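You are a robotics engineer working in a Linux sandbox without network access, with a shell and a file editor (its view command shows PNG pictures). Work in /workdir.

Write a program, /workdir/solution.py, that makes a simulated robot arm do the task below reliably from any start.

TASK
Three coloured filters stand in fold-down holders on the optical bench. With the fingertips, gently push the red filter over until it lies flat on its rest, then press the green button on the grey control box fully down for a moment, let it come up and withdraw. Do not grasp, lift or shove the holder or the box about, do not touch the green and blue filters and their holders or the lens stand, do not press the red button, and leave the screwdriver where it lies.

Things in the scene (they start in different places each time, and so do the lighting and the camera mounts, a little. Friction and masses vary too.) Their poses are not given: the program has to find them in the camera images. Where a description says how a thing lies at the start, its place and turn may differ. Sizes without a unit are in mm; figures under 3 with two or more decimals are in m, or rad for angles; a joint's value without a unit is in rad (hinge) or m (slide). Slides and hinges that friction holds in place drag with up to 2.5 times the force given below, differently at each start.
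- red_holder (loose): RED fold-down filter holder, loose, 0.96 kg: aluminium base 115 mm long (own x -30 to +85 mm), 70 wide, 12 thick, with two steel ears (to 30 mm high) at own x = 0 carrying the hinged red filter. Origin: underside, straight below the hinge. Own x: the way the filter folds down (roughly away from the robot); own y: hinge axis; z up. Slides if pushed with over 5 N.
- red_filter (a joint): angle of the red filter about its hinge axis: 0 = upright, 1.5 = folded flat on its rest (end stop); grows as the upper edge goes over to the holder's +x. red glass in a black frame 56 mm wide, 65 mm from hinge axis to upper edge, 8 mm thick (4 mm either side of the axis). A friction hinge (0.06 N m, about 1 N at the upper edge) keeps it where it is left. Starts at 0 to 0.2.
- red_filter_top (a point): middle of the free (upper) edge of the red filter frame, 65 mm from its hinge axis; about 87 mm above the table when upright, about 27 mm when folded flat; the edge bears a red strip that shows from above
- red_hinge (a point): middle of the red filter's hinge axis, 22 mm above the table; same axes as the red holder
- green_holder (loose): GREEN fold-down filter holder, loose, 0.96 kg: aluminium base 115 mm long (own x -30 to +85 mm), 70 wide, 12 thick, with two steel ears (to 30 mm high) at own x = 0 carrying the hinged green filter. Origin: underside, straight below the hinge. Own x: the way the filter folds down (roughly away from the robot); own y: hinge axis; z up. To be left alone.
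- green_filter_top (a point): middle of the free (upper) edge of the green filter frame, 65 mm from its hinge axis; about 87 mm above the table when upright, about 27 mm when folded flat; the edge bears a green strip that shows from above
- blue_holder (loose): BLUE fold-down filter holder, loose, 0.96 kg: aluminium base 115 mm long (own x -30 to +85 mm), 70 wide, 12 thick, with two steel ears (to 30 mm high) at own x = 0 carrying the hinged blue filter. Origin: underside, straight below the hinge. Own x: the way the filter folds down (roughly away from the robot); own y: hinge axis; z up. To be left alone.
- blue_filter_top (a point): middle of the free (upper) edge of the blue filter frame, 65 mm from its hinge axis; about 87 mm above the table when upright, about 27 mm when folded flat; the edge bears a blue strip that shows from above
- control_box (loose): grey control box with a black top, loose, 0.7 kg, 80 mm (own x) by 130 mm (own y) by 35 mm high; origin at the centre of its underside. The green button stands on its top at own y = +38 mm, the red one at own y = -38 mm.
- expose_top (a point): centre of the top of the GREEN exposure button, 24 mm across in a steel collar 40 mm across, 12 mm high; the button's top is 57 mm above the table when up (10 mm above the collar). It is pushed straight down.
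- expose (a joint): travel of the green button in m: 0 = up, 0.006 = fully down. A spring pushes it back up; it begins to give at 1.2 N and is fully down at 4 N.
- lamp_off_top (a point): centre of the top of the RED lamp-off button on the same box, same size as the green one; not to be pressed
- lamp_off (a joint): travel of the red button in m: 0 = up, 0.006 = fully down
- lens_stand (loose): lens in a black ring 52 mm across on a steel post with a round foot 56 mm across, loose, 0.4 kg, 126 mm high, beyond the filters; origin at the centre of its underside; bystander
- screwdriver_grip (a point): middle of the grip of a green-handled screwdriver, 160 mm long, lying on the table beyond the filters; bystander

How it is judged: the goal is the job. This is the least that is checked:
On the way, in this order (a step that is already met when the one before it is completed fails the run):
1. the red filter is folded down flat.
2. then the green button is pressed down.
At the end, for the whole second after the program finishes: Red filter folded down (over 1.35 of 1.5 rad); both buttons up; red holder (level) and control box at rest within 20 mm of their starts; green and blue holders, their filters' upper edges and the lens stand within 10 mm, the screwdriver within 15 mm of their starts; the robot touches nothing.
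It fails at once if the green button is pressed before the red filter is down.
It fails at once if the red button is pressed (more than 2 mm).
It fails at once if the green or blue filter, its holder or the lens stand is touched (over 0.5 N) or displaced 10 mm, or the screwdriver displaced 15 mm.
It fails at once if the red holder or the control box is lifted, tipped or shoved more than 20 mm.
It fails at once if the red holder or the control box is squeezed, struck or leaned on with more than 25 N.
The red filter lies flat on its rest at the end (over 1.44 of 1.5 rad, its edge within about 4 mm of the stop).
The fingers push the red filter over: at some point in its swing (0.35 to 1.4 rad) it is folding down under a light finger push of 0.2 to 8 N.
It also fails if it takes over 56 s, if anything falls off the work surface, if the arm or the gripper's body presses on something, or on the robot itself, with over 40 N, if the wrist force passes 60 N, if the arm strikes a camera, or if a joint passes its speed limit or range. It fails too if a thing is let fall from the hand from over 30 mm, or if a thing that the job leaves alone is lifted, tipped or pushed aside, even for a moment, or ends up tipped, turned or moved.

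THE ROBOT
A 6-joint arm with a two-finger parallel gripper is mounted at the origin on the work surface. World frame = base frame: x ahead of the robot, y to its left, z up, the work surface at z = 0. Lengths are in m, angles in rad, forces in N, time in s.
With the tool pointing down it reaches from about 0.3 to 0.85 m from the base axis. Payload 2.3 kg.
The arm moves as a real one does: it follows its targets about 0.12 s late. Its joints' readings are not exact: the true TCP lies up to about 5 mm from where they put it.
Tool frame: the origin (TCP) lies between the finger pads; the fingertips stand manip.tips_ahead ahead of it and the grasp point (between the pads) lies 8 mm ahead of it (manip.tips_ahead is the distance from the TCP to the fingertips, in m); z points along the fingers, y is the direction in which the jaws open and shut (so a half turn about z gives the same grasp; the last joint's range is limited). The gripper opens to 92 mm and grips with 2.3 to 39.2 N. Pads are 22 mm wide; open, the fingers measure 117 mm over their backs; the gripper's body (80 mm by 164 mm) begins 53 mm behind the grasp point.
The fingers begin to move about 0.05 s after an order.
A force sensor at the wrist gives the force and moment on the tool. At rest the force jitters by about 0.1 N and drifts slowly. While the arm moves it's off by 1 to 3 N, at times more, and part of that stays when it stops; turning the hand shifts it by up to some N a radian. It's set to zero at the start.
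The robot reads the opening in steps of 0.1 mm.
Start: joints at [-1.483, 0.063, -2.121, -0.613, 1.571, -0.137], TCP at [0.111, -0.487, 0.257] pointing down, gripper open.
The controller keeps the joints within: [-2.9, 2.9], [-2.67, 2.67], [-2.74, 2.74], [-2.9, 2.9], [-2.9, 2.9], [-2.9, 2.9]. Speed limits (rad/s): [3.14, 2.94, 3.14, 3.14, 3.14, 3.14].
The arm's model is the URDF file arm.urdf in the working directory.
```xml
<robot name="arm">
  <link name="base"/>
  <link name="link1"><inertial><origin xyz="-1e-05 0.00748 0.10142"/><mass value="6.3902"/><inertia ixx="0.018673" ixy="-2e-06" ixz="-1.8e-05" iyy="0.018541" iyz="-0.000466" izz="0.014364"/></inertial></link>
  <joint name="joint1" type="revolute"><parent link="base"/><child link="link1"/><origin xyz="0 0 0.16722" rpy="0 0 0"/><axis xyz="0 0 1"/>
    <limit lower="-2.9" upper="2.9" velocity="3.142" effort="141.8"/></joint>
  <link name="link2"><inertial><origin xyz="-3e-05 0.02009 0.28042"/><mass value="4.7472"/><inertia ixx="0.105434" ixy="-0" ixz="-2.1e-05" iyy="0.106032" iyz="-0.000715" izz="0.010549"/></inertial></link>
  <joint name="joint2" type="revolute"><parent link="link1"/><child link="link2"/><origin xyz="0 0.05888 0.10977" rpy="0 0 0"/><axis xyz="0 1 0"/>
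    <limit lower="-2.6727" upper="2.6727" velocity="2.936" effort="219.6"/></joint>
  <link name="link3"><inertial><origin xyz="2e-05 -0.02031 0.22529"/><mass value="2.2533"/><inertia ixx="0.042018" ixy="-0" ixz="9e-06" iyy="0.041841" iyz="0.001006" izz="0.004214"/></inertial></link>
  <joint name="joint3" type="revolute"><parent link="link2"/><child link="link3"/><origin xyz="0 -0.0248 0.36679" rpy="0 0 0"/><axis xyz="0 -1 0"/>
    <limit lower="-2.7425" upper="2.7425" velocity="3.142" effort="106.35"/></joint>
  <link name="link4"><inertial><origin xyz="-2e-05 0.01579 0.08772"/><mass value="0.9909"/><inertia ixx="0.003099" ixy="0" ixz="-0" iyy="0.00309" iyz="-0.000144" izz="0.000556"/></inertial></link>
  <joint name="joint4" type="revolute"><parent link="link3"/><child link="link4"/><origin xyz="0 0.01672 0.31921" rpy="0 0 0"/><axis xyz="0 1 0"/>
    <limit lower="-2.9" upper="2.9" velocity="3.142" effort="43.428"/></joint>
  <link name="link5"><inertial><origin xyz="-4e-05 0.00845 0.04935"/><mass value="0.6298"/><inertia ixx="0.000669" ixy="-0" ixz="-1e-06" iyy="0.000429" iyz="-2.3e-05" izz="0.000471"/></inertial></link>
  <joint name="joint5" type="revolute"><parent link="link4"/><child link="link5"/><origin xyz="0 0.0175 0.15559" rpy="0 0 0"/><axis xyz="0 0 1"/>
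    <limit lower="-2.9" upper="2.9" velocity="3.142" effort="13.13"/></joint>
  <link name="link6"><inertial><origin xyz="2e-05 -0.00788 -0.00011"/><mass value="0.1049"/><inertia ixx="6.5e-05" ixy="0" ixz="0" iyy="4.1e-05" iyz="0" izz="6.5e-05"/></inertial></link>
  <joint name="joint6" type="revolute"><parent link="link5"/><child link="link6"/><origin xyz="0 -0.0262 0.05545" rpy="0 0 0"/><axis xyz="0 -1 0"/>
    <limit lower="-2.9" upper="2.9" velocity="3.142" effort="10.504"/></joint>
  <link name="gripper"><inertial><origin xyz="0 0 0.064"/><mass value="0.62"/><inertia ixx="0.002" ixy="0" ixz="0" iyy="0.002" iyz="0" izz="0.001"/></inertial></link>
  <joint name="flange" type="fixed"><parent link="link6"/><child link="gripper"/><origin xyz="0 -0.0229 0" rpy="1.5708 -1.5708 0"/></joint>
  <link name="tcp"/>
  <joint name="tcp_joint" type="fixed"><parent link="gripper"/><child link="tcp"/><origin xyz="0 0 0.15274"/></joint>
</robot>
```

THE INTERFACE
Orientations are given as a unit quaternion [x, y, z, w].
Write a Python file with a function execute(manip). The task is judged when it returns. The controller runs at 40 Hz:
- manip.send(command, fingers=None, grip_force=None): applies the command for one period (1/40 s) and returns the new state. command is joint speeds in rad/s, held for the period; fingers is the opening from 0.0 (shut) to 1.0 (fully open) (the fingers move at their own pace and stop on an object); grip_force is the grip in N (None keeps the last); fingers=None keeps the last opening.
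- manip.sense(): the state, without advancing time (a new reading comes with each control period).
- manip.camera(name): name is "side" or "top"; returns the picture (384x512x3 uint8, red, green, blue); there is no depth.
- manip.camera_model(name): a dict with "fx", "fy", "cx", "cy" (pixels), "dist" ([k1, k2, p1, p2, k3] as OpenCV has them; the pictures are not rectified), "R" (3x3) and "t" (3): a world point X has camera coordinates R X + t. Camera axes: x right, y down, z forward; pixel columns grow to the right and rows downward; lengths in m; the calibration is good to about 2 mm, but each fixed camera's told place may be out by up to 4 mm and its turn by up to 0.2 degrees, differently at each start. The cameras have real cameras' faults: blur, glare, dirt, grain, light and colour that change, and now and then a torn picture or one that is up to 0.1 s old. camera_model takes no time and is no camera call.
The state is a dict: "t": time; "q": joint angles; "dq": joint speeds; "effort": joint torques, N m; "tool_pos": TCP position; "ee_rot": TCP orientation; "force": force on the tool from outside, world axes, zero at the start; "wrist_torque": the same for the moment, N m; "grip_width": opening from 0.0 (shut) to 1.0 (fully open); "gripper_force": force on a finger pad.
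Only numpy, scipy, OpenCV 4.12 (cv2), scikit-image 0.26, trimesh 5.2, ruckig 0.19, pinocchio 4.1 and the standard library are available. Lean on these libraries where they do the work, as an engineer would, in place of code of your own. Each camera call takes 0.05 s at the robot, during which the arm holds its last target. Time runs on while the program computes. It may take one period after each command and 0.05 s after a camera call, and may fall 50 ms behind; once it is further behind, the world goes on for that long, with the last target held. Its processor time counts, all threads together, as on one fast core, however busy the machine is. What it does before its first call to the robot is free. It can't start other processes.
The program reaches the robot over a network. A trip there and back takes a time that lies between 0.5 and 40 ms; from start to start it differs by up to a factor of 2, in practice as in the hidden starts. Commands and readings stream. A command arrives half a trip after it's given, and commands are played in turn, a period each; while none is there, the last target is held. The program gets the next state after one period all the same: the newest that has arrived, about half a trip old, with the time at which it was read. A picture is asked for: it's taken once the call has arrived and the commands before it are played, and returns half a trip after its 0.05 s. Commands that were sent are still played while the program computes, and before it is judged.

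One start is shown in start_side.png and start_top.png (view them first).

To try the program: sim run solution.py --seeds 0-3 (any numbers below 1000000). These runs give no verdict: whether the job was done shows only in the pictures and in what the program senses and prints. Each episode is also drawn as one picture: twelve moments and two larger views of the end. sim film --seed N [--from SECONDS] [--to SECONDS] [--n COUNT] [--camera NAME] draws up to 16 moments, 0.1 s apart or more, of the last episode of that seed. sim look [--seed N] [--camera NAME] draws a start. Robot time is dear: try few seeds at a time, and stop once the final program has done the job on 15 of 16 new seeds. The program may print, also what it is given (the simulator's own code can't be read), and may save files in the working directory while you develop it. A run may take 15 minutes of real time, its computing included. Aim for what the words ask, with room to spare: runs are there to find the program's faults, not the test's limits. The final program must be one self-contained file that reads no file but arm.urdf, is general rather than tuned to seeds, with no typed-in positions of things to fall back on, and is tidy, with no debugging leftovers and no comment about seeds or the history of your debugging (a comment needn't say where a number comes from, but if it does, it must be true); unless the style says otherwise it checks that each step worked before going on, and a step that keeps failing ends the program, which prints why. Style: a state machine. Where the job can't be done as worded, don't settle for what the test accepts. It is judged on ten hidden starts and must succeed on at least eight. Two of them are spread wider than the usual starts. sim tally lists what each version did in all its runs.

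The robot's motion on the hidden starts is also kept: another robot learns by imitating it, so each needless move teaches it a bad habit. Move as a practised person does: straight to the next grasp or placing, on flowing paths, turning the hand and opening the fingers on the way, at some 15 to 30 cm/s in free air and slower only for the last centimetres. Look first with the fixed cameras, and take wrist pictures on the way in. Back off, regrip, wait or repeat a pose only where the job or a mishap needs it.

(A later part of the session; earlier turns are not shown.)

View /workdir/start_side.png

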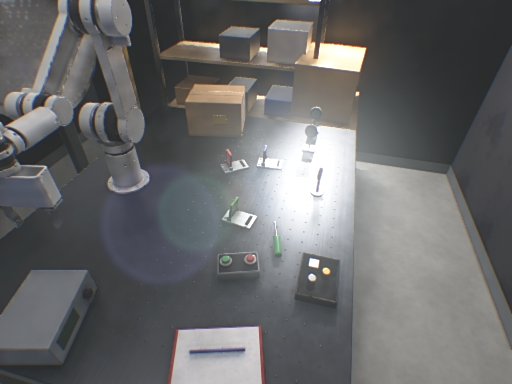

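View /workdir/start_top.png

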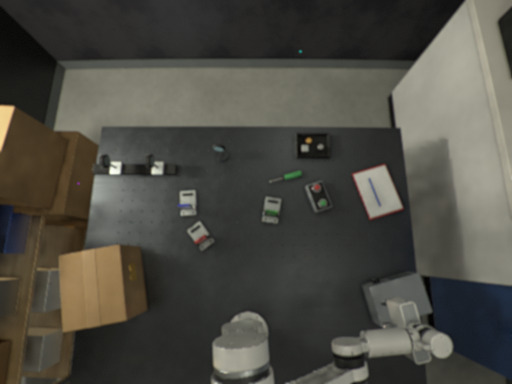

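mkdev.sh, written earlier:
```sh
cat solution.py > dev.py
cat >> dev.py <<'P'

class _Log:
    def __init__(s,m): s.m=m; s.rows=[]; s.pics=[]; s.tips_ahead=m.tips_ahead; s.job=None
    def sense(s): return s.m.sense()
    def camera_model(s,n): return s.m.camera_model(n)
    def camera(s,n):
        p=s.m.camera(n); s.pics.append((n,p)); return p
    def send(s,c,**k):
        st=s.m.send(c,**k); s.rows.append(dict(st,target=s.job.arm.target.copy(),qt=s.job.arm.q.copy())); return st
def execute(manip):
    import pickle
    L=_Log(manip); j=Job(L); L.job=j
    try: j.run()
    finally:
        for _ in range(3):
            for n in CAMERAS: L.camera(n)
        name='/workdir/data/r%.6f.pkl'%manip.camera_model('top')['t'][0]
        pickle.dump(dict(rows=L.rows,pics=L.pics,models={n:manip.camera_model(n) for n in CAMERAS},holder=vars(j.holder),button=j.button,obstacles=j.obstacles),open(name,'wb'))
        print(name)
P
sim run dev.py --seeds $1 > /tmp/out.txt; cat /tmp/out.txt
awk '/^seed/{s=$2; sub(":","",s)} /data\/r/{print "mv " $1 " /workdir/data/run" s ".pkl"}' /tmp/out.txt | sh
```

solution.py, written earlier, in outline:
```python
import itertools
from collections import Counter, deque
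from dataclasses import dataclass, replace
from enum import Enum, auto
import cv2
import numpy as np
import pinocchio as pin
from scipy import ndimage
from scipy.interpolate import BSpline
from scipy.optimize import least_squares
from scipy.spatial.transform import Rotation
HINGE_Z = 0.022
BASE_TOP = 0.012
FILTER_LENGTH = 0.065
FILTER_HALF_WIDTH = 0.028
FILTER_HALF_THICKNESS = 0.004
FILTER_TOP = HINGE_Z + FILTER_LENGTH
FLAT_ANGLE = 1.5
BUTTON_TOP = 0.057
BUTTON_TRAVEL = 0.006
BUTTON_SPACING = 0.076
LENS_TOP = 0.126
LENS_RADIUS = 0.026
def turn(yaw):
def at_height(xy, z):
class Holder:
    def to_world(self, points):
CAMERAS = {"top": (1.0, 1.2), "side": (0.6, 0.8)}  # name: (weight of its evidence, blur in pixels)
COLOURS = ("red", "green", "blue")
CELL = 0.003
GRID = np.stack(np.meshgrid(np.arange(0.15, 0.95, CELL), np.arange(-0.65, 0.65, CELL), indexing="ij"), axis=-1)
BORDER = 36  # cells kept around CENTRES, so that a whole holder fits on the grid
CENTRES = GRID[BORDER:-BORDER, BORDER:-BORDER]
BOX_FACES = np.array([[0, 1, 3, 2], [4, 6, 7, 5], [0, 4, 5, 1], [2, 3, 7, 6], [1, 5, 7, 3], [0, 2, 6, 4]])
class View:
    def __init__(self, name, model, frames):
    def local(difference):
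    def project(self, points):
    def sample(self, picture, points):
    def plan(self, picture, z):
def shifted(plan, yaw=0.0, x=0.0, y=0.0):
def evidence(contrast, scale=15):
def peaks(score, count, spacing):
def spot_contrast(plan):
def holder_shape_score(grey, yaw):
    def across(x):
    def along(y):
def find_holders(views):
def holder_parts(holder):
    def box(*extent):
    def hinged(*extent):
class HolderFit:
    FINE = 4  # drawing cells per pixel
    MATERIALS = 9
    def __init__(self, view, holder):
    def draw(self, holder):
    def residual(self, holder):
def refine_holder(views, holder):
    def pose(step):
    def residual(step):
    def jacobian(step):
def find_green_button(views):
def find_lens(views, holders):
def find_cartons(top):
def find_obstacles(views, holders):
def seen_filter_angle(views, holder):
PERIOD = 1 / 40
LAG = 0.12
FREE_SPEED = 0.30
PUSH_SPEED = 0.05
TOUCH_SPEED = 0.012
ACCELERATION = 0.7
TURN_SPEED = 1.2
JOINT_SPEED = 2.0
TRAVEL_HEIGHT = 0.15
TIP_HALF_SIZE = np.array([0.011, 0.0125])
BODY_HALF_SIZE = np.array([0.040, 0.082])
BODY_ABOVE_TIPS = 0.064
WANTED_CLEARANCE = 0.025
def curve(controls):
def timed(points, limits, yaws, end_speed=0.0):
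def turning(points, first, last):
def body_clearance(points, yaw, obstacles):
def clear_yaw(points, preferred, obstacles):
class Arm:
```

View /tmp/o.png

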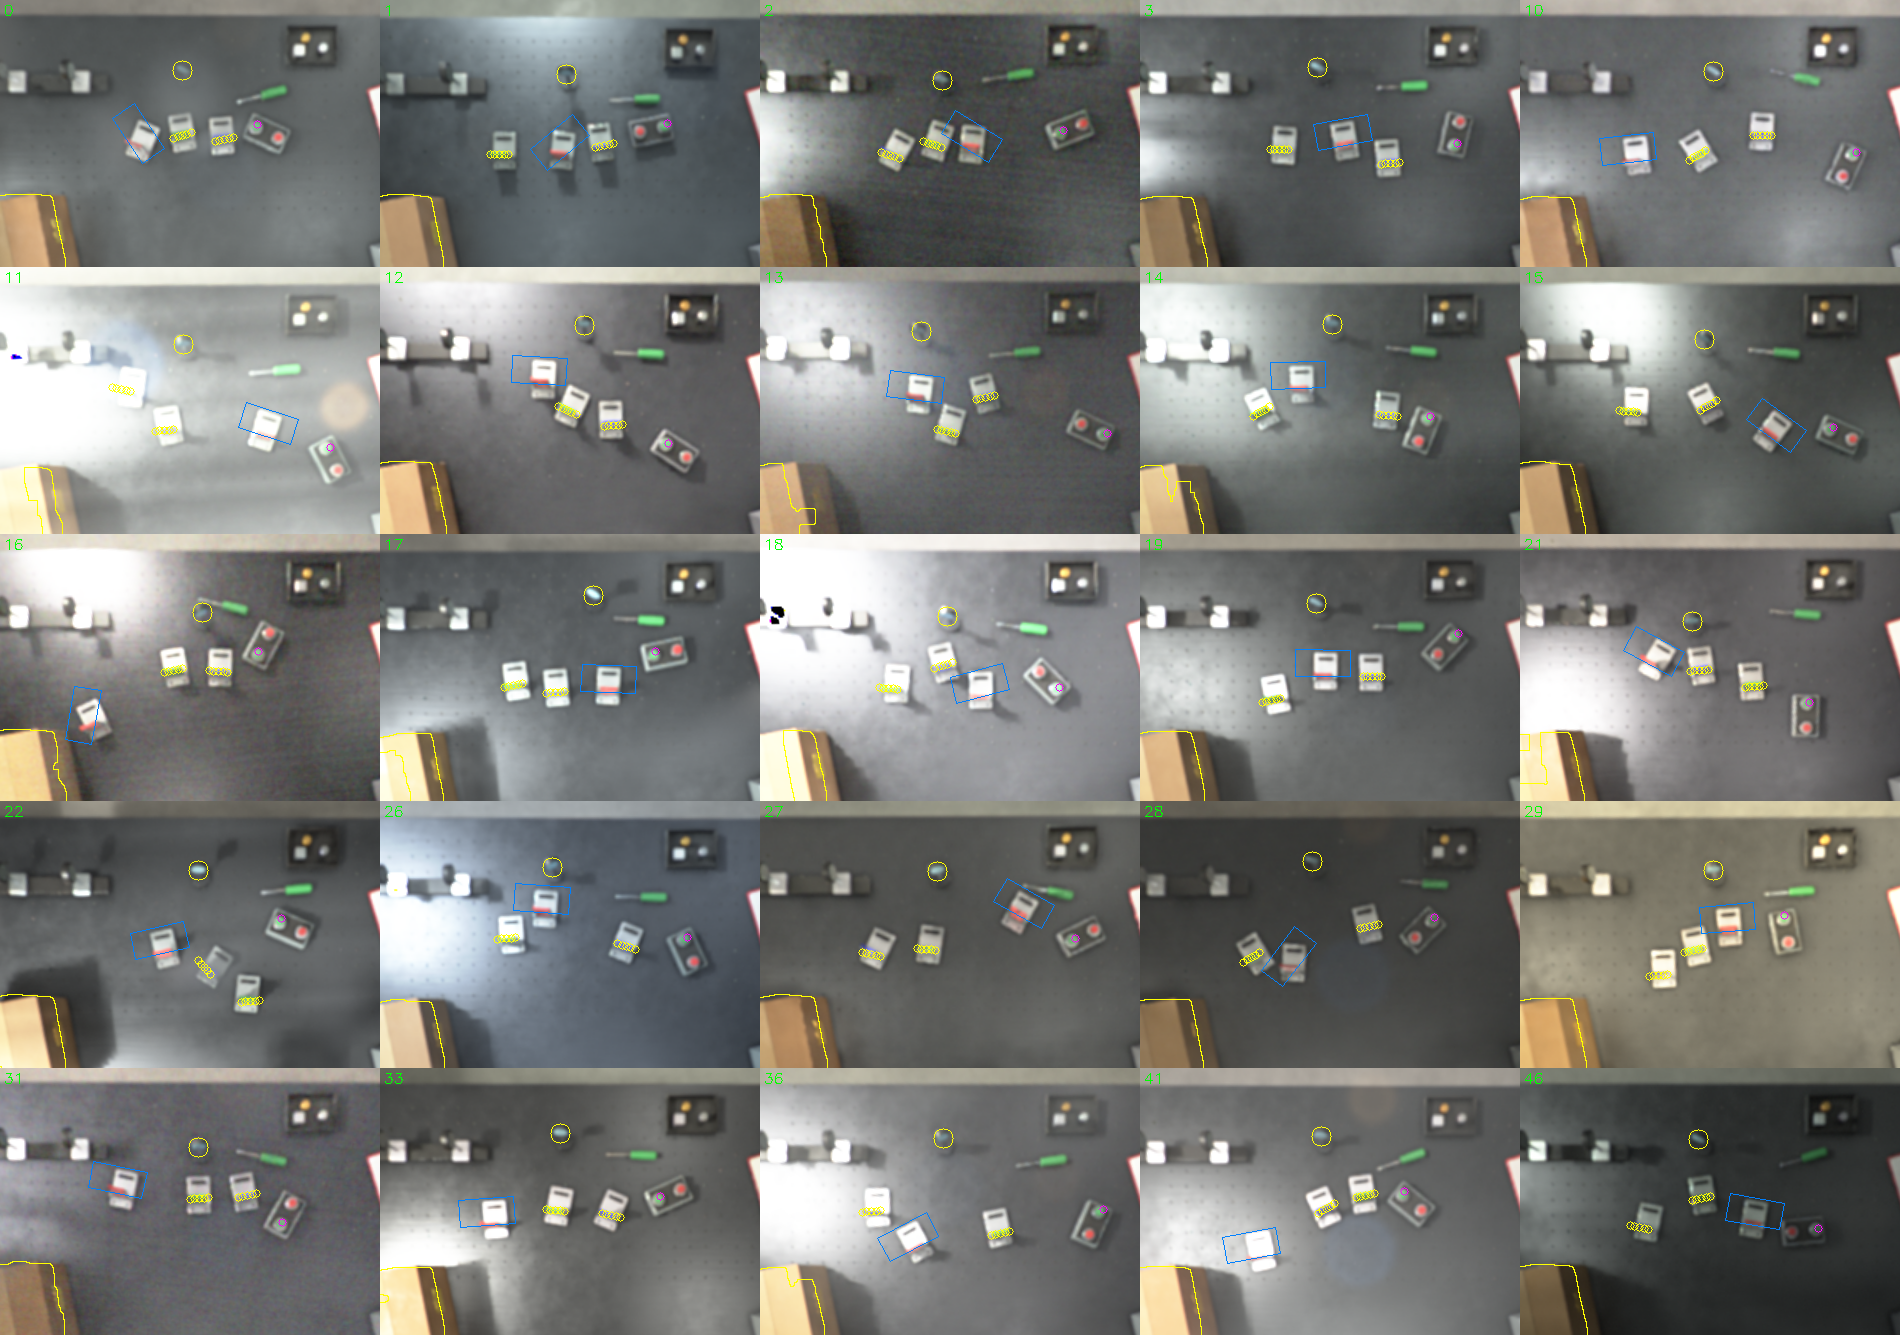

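```bash
cd /workdir; sh mkdev.sh 2-3; cat > /tmp/log.py <<'E'
import sys,pickle,numpy as np,cv2
np.set_printoptions(precision=1,suppress=True,linewidth=200)
ims=[]
for s in sys.argv[1:]:
    d=pickle.load(open(f'/workdir/data/run{s}.pkl','rb'));R=d['rows']
    g=lambda k:np.array([r[k] for r in R]);t=g('t');P=g('tool_pos')-[0,0,.019];F=g('force');T=g('target')
    im=np.full((330,1000,3),255,'u1');X=(t-t[0])*70+20
    for k in range(-4,17,2):cv2.line(im,(0,260-k*15),(1000,260-k*15),(225,)*3);cv2.putText(im,str(k),(0,260-k*15),0,.35,(0,0,0))
    for y,c in ((F[:,0],(0,0,255)),(F[:,1],(0,160,0)),(F[:,2],(255,0,0)),(P[:,2]*100,(0,0,0)),(np.linalg.norm(np.gradient(P,axis=0),axis=1)*40*30,(200,0,200))):
        cv2.polylines(im,[np.c_[X,260-y*15].astype('i4')],False,c,1,cv2.LINE_AA)
    cv2.putText(im,s,(900,20),0,.6,(0,0,0));ims.append(im)
    print(s,'t0 %.2f t1 %.2f'%(t[0],t[-1]),'q drift mrad',(g('qt')[-1]-g('q')[-1])*1e3,'gaps',np.diff(t)[np.diff(t)>.04]*1e3)
if len(ims)%2 and len(ims)>2: ims.append(ims[0]*0)
cv2.imwrite('/tmp/log.png',np.vstack(ims) if len(ims)<3 else np.vstack([np.hstack(ims[i:i+2]) for i in range(0,len(ims),2)]))
E
python3 /tmp/log.py 2 3
```

View /tmp/log.png

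```text
seed 2: ran (26.22 s, 0.47 s of it while the program computed)
  peaks (forces smoothed over 0.04 s; joint_speed as a share of its limit): {'wrist_N': 12.49, 'joint_speed': 0.33}
  printed:
    angle 0.6000000000000001
    CHECK_FOLD failed: the red filter is seen at 0.6 rad
    angle 0.6000000000000001
    CHECK_FOLD failed: the red filter is seen at 0.6 rad
    angle 0.9
    CHECK_FOLD failed: the red filter is seen at 0.9 rad
    Giving up after 3 attempts at FOLD.
    /workdir/data/r0.018477.pkl
seed 3: ran (14.0 s, 0.56 s of it while the program computed)
  peaks (forces smoothed over 0.04 s; joint_speed as a share of its limit): {'wrist_N': 14.76, 'joint_speed': 0.31}
  printed:
    angle 1.5
    Done: the red filter is flat and the green button has been pressed.
    /workdir/data/r-0.025822.pkl
seed 2 drawn, picture: /workdir/pics/film_27_2.png
seed 3 drawn, picture: /workdir/pics/film_27_3.png
2 run
2 t0 0.82 t1 24.59 q drift mrad [ 0.6  2.5  0.5  1.8 -0.   0.1] gaps [133.3 133.4 125. ]
3 t0 0.82 t1 12.31 q drift mrad [-0.   0.9  1.2  2.4  0.1 -0. ] gaps [133.3]
```

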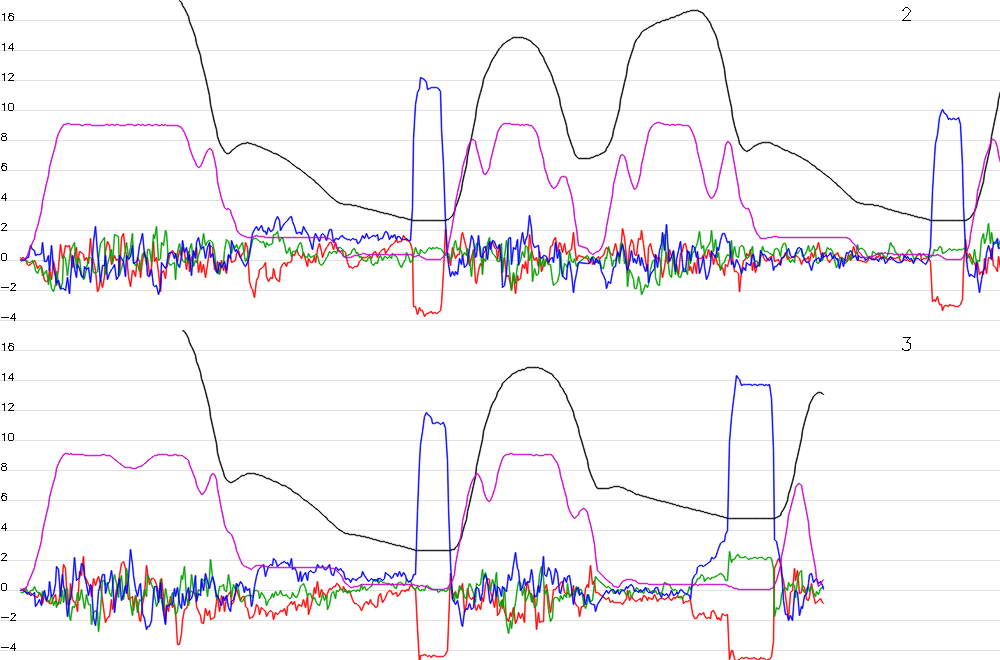

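View /workdir/pics/film_27_3.png

```bash
cd /workdir; cat > /tmp/chk.py <<'E'
import sys,pickle; sys.path.insert(0,'/workdir')
from solution import *
T=[]
for s in sys.argv[1:]:
    d=pickle.load(open(f'/workdir/data/run{s}.pkl','rb'));h=Holder(**d['holder']);row=[]
    for n,p in d['pics'][:2]+d['pics'][6:8]+d['pics'][-2:]:
        v=View(n,d['models'][n],[p]);c=v.project(h.to_world([[.025,0,.035]]))[0].astype(int)-20
        im=cv2.resize(p[c[1]:c[1]+40,c[0]:c[0]+40,::-1],None,fx=4,fy=4,interpolation=cv2.INTER_CUBIC)
        P=(v.project(holder_parts(replace(h,angle=h.angle if len(row)<2 else 1.5))[0])-c+.5)*4-.5
        for k in (0,7): cv2.polylines(im,[np.rint(P[k][BOX_FACES[4]]).astype('i4')],True,(0,255,255),1)
        row.append(im)
    cv2.putText(row[0],s,(3,15),0,.5,(0,255,0));T.append(np.hstack(row))
if len(T)%2:T.append(T[0]*0)
cv2.imwrite('/tmp/chk.png',np.vstack([np.hstack(T[i:i+2]) for i in range(0,len(T),2)]))
E
python3 /tmp/chk.py 2 3; python3 - <<'E'
import pickle,numpy as np
np.set_printoptions(precision=2,suppress=True,linewidth=200)
d=pickle.load(open('/workdir/data/run3.pkl','rb'));R=d['rows']
for i in list(range(218,250))+list(range(322,345))+list(range(378,436)):
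    r=R[i];print(i,'%.2f'%r['t'],'%.1f %.1f'%(r['target'][2]*1e3,r['tool_pos'][2]*1e3-19),(r['tool_pos'][:2]-r['target'][:2])*1e3,r['force'])
E
```

View /tmp/chk.png

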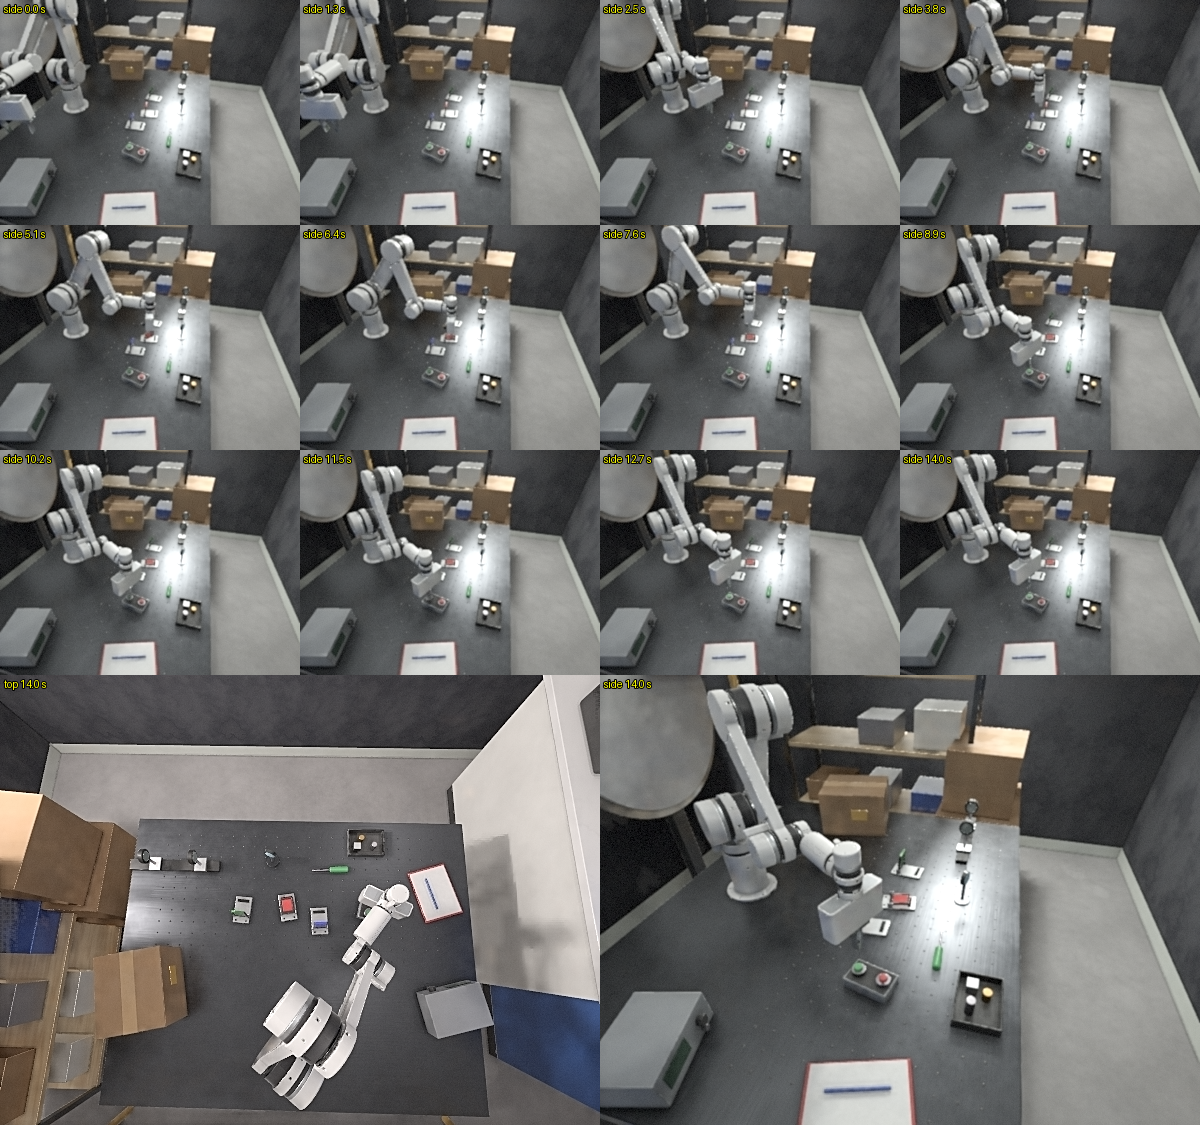

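```text
218 6.28 27.2 29.0 [ 0.17 -0.09] [-0.06  0.52  0.87]
219 6.30 26.9 28.8 [ 0.23 -0.1 ] [-0.04  0.29  1.14]
220 6.33 26.6 28.4 [ 0.17 -0.09] [-0.12  0.37  0.98]
221 6.35 26.3 28.1 [ 0.19 -0.09] [0.02 0.76 0.68]
222 6.38 26.0 27.8 [ 0.19 -0.11] [-0.01  0.53  0.58]
223 6.40 25.7 27.6 [ 0.22 -0.11] [0.3  0.65 0.58]
224 6.42 25.4 27.2 [ 0.18 -0.08] [0.22 0.2  0.77]
225 6.45 25.1 26.9 [ 0.19 -0.09] [0.11 0.13 1.02]
226 6.47 24.8 26.6 [ 0.15 -0.07] [0.01 0.05 1.04]
227 6.50 24.5 26.4 [ 0.22 -0.11] [-2.53  0.24  5.24]
228 6.53 24.3 26.3 [ 0.31 -0.13] [-4.88 -0.02  8.59]
229 6.55 24.3 26.2 [ 0.53 -0.1 ] [-4.33 -0.03  9.68]
230 6.58 24.3 26.2 [ 0.79 -0.09] [-4.4   0.03 10.54]
231 6.60 24.3 26.1 [ 0.99 -0.09] [-4.3  -0.02 11.56]
232 6.62 24.3 26.1 [ 1.2 -0.1] [-4.34  0.31 11.81]
233 6.65 24.3 26.1 [ 1.36 -0.11] [-4.41  0.29 11.71]
234 6.67 24.3 26.1 [ 1.46 -0.07] [-4.4   0.14 11.62]
235 6.70 24.3 26.1 [ 1.51 -0.09] [-4.48  0.08 11.42]
236 6.72 24.3 26.1 [ 1.53 -0.12] [-4.34  0.04 11.07]
237 6.75 24.3 26.1 [ 1.5 -0.1] [-4.36  0.05 11.11]
238 6.78 24.3 26.1 [ 1.54 -0.11] [-4.44  0.01 11.15]
239 6.80 24.3 26.1 [ 1.52 -0.11] [-4.43 -0.17 11.16]
240 6.83 24.5 26.1 [ 1.51 -0.12] [-4.44 -0.04 11.06]
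241 6.85 24.9 26.1 [ 1.5  -0.11] [-4.45 -0.03 11.09]
242 6.88 25.6 26.1 [ 1.51 -0.1 ] [-4.44 -0.03 11.16]
243 6.90 26.5 26.1 [ 1.51 -0.14] [-4.29 -0.09 10.79]
244 6.92 27.9 26.2 [ 1.55 -0.13] [-4.01 -0.    8.65]
245 6.95 29.9 26.3 [ 1.49 -0.08] [-2.28  0.13  5.47]
246 6.97 32.3 26.5 [ 1.36 -0.12] [1.13 0.18 1.84]
247 7.00 35.1 26.7 [ 0.97 -0.09] [-0.55 -0.14 -0.61]
248 7.03 38.4 27.2 [ 0.56 -0.05] [-0.18 -0.75 -0.8 ]
249 7.05 42.1 28.2 [0.1  0.02] [-0.36 -0.08 -0.97]
322 8.88 75.9 94.9 [1.33 1.24] [-1.1  -0.84 -0.32]
323 8.90 73.3 90.4 [1.28 0.8 ] [ 0.12 -1.26 -0.95]
324 8.93 71.2 86.0 [1.18 0.61] [ 0.4  -0.84 -0.31]
325 8.95 69.6 81.8 [0.99 0.61] [ 0.18 -0.29 -0.47]
326 8.97 68.4 77.9 [0.73 0.71] [ 1.64 -0.8  -0.88]
327 9.00 67.7 74.6 [0.5  0.92] [ 0.34 -0.7  -0.97]
328 9.03 67.3 71.7 [0.24 1.12] [ 0.62  0.48 -0.96]
329 9.05 67.1 69.5 [0.06 1.22] [-0.16  0.9  -1.42]
330 9.07 67.0 67.9 [-0.08  1.31] [-0.15  0.72 -0.95]
331 9.21 66.7 67.5 [0.47 0.55] [-0.65  0.14 -0.02]
332 9.23 66.4 67.9 [0.59 0.39] [-0.52  0.21 -0.26]
333 9.26 66.1 68.3 [0.68 0.18] [-0.81  0.11 -0.06]
334 9.28 65.8 68.7 [0.8  0.01] [-0.72 -0.04  0.04]
335 9.31 65.5 68.8 [ 0.87 -0.13] [-0.81 -0.22  0.03]
336 9.33 65.2 68.9 [ 0.95 -0.24] [-0.82 -0.19 -0.2 ]
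337 9.36 64.9 69.0 [ 1.04 -0.38] [-0.8   0.06 -0.  ]
338 9.38 64.6 68.8 [ 1.02 -0.49] [-0.85 -0.02 -0.28]
339 9.41 64.3 68.6 [ 1.09 -0.48] [-0.82  0.01 -0.09]
340 9.43 64.0 68.2 [ 1.03 -0.56] [-0.95  0.05 -0.05]
341 9.46 63.7 67.7 [ 0.95 -0.5 ] [-0.74 -0.13 -0.03]
342 9.48 63.4 67.2 [ 0.9  -0.52] [-0.56 -0.39  0.22]
343 9.51 63.1 66.6 [ 0.8 -0.5] [-0.05 -0.28  0.1 ]
344 9.53 62.8 66.1 [ 0.75 -0.47] [-0.67 -0.06  0.31]
378 10.38 52.6 54.4 [ 0.23 -0.21] [-0.71  0.25 -0.34]
379 10.41 52.3 54.0 [ 0.18 -0.19] [-0.71  0.01 -0.61]
380 10.43 52.0 53.8 [ 0.23 -0.25] [-1.57  0.29  0.67]
381 10.46 51.7 53.5 [ 0.25 -0.24] [-1.93  0.38  0.95]
382 10.48 51.4 53.2 [ 0.24 -0.2 ] [-1.9   0.59  1.07]
383 10.51 51.1 52.9 [ 0.25 -0.2 ] [-1.77  0.77  1.48]
384 10.53 50.8 52.7 [ 0.26 -0.25] [-1.57  0.74  1.65]
385 10.56 50.5 52.4 [ 0.25 -0.21] [-1.61  1.06  1.62]
386 10.58 50.2 52.1 [ 0.2  -0.23] [-1.5   0.87  1.55]
387 10.61 49.9 51.8 [ 0.25 -0.24] [-1.69  0.58  1.65]
388 10.63 49.6 51.5 [ 0.21 -0.24] [-1.92  0.75  1.68]
389 10.66 49.3 51.2 [ 0.25 -0.19] [-1.86  0.83  1.82]
390 10.68 49.0 50.9 [ 0.22 -0.24] [-1.92  0.72  1.89]
391 10.71 48.7 50.6 [ 0.23 -0.21] [-1.4   0.82  2.16]
392 10.73 48.4 50.3 [ 0.27 -0.2 ] [-1.37  0.85  2.12]
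393 10.76 48.1 50.0 [ 0.26 -0.2 ] [-1.66  0.89  2.19]
394 10.78 47.8 49.7 [ 0.25 -0.24] [-1.96  0.96  2.55]
395 10.81 47.5 49.4 [ 0.24 -0.21] [-1.85  1.05  2.8 ]
396 10.83 47.2 49.1 [ 0.24 -0.2 ] [-2.05  1.13  3.09]
397 10.86 46.9 48.8 [ 0.23 -0.22] [-1.53  1.06  3.24]
398 10.88 46.6 48.5 [ 0.23 -0.2 ] [-1.67  0.83  3.23]
399 10.91 46.3 48.2 [ 0.22 -0.2 ] [-1.71  0.65  3.69]
400 10.93 46.0 47.9 [ 0.24 -0.24] [-1.62  0.65  3.96]
401 10.96 45.7 47.7 [ 0.3  -0.24] [-4.62  2.6   9.87]
402 10.98 45.7 47.7 [ 0.44 -0.39] [-4.01  1.84 11.53]
403 11.01 45.7 47.7 [ 0.61 -0.5 ] [-4.02  2.05 12.13]
404 11.03 45.7 47.6 [ 0.67 -0.54] [-4.55  2.04 13.13]
405 11.06 45.7 47.7 [ 0.76 -0.64] [-4.84  2.32 14.3 ]
406 11.08 45.7 47.7 [ 0.8  -0.65] [-4.63  2.36 14.08]
407 11.11 45.7 47.7 [ 0.81 -0.69] [-4.66  2.13 14.04]
408 11.13 45.7 47.7 [ 0.8  -0.71] [-4.49  2.18 13.67]
409 11.16 45.7 47.7 [ 0.83 -0.71] [-4.55  2.14 13.7 ]
410 11.18 45.7 47.6 [ 0.83 -0.67] [-4.52  2.24 13.73]
411 11.21 45.7 47.7 [ 0.84 -0.68] [-4.5   2.15 13.68]
412 11.23 45.7 47.7 [ 0.84 -0.69] [-4.6   2.   13.71]
413 11.26 45.7 47.7 [ 0.83 -0.68] [-4.54  2.1  13.72]
414 11.28 45.7 47.7 [ 0.84 -0.7 ] [-4.54  2.12 13.64]
415 11.31 45.7 47.7 [ 0.85 -0.7 ] [-4.53  2.15 13.69]
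416 11.33 45.7 47.7 [ 0.86 -0.69] [-4.53  2.16 13.67]
417 11.36 45.7 47.7 [ 0.84 -0.67] [-4.6   2.13 13.66]
418 11.38 45.7 47.7 [ 0.86 -0.67] [-4.64  2.19 13.71]
419 11.41 45.7 47.7 [ 0.84 -0.67] [-4.52  2.19 13.73]
420 11.43 45.7 47.7 [ 0.83 -0.69] [-4.55  2.14 13.69]
421 11.46 45.8 47.7 [ 0.82 -0.71] [-4.55  2.04 13.65]
422 11.48 46.1 47.6 [ 0.8  -0.68] [-4.67  2.07 13.71]
423 11.51 46.7 47.7 [ 0.88 -0.66] [-4.63  2.14 13.65]
424 11.53 47.8 47.7 [ 0.82 -0.68] [-4.65  2.16 13.71]
425 11.56 49.3 47.7 [ 0.85 -0.66] [-4.46  2.09 12.8 ]
426 11.58 51.3 47.8 [ 0.83 -0.65] [-3.46  1.43  9.31]
427 11.61 53.7 47.9 [ 0.68 -0.58] [ 1.46 -1.76  3.38]
428 11.63 56.6 48.2 [ 0.48 -0.42] [ 1.73 -1.18  3.23]
429 11.66 59.8 48.9 [ 0.26 -0.24] [ 2.09 -1.32  2.57]
430 11.68 63.6 50.0 [ 0.04 -0.08] [ 1.77 -0.94  1.8 ]
431 11.71 67.7 51.5 [-0.23  0.12] [ 1.12 -0.32  1.42]
432 11.73 72.3 53.7 [-0.52  0.28] [ 0.63  0.01 -0.7 ]
433 11.76 77.3 56.3 [-0.82  0.56] [-0.35  0.15 -1.61]
434 11.78 82.8 59.6 [-0.96  0.69] [-1.45 -0.05 -1.61]
435 11.81 88.5 63.5 [-1.11  0.77] [-1.88  0.48 -2.06]
```

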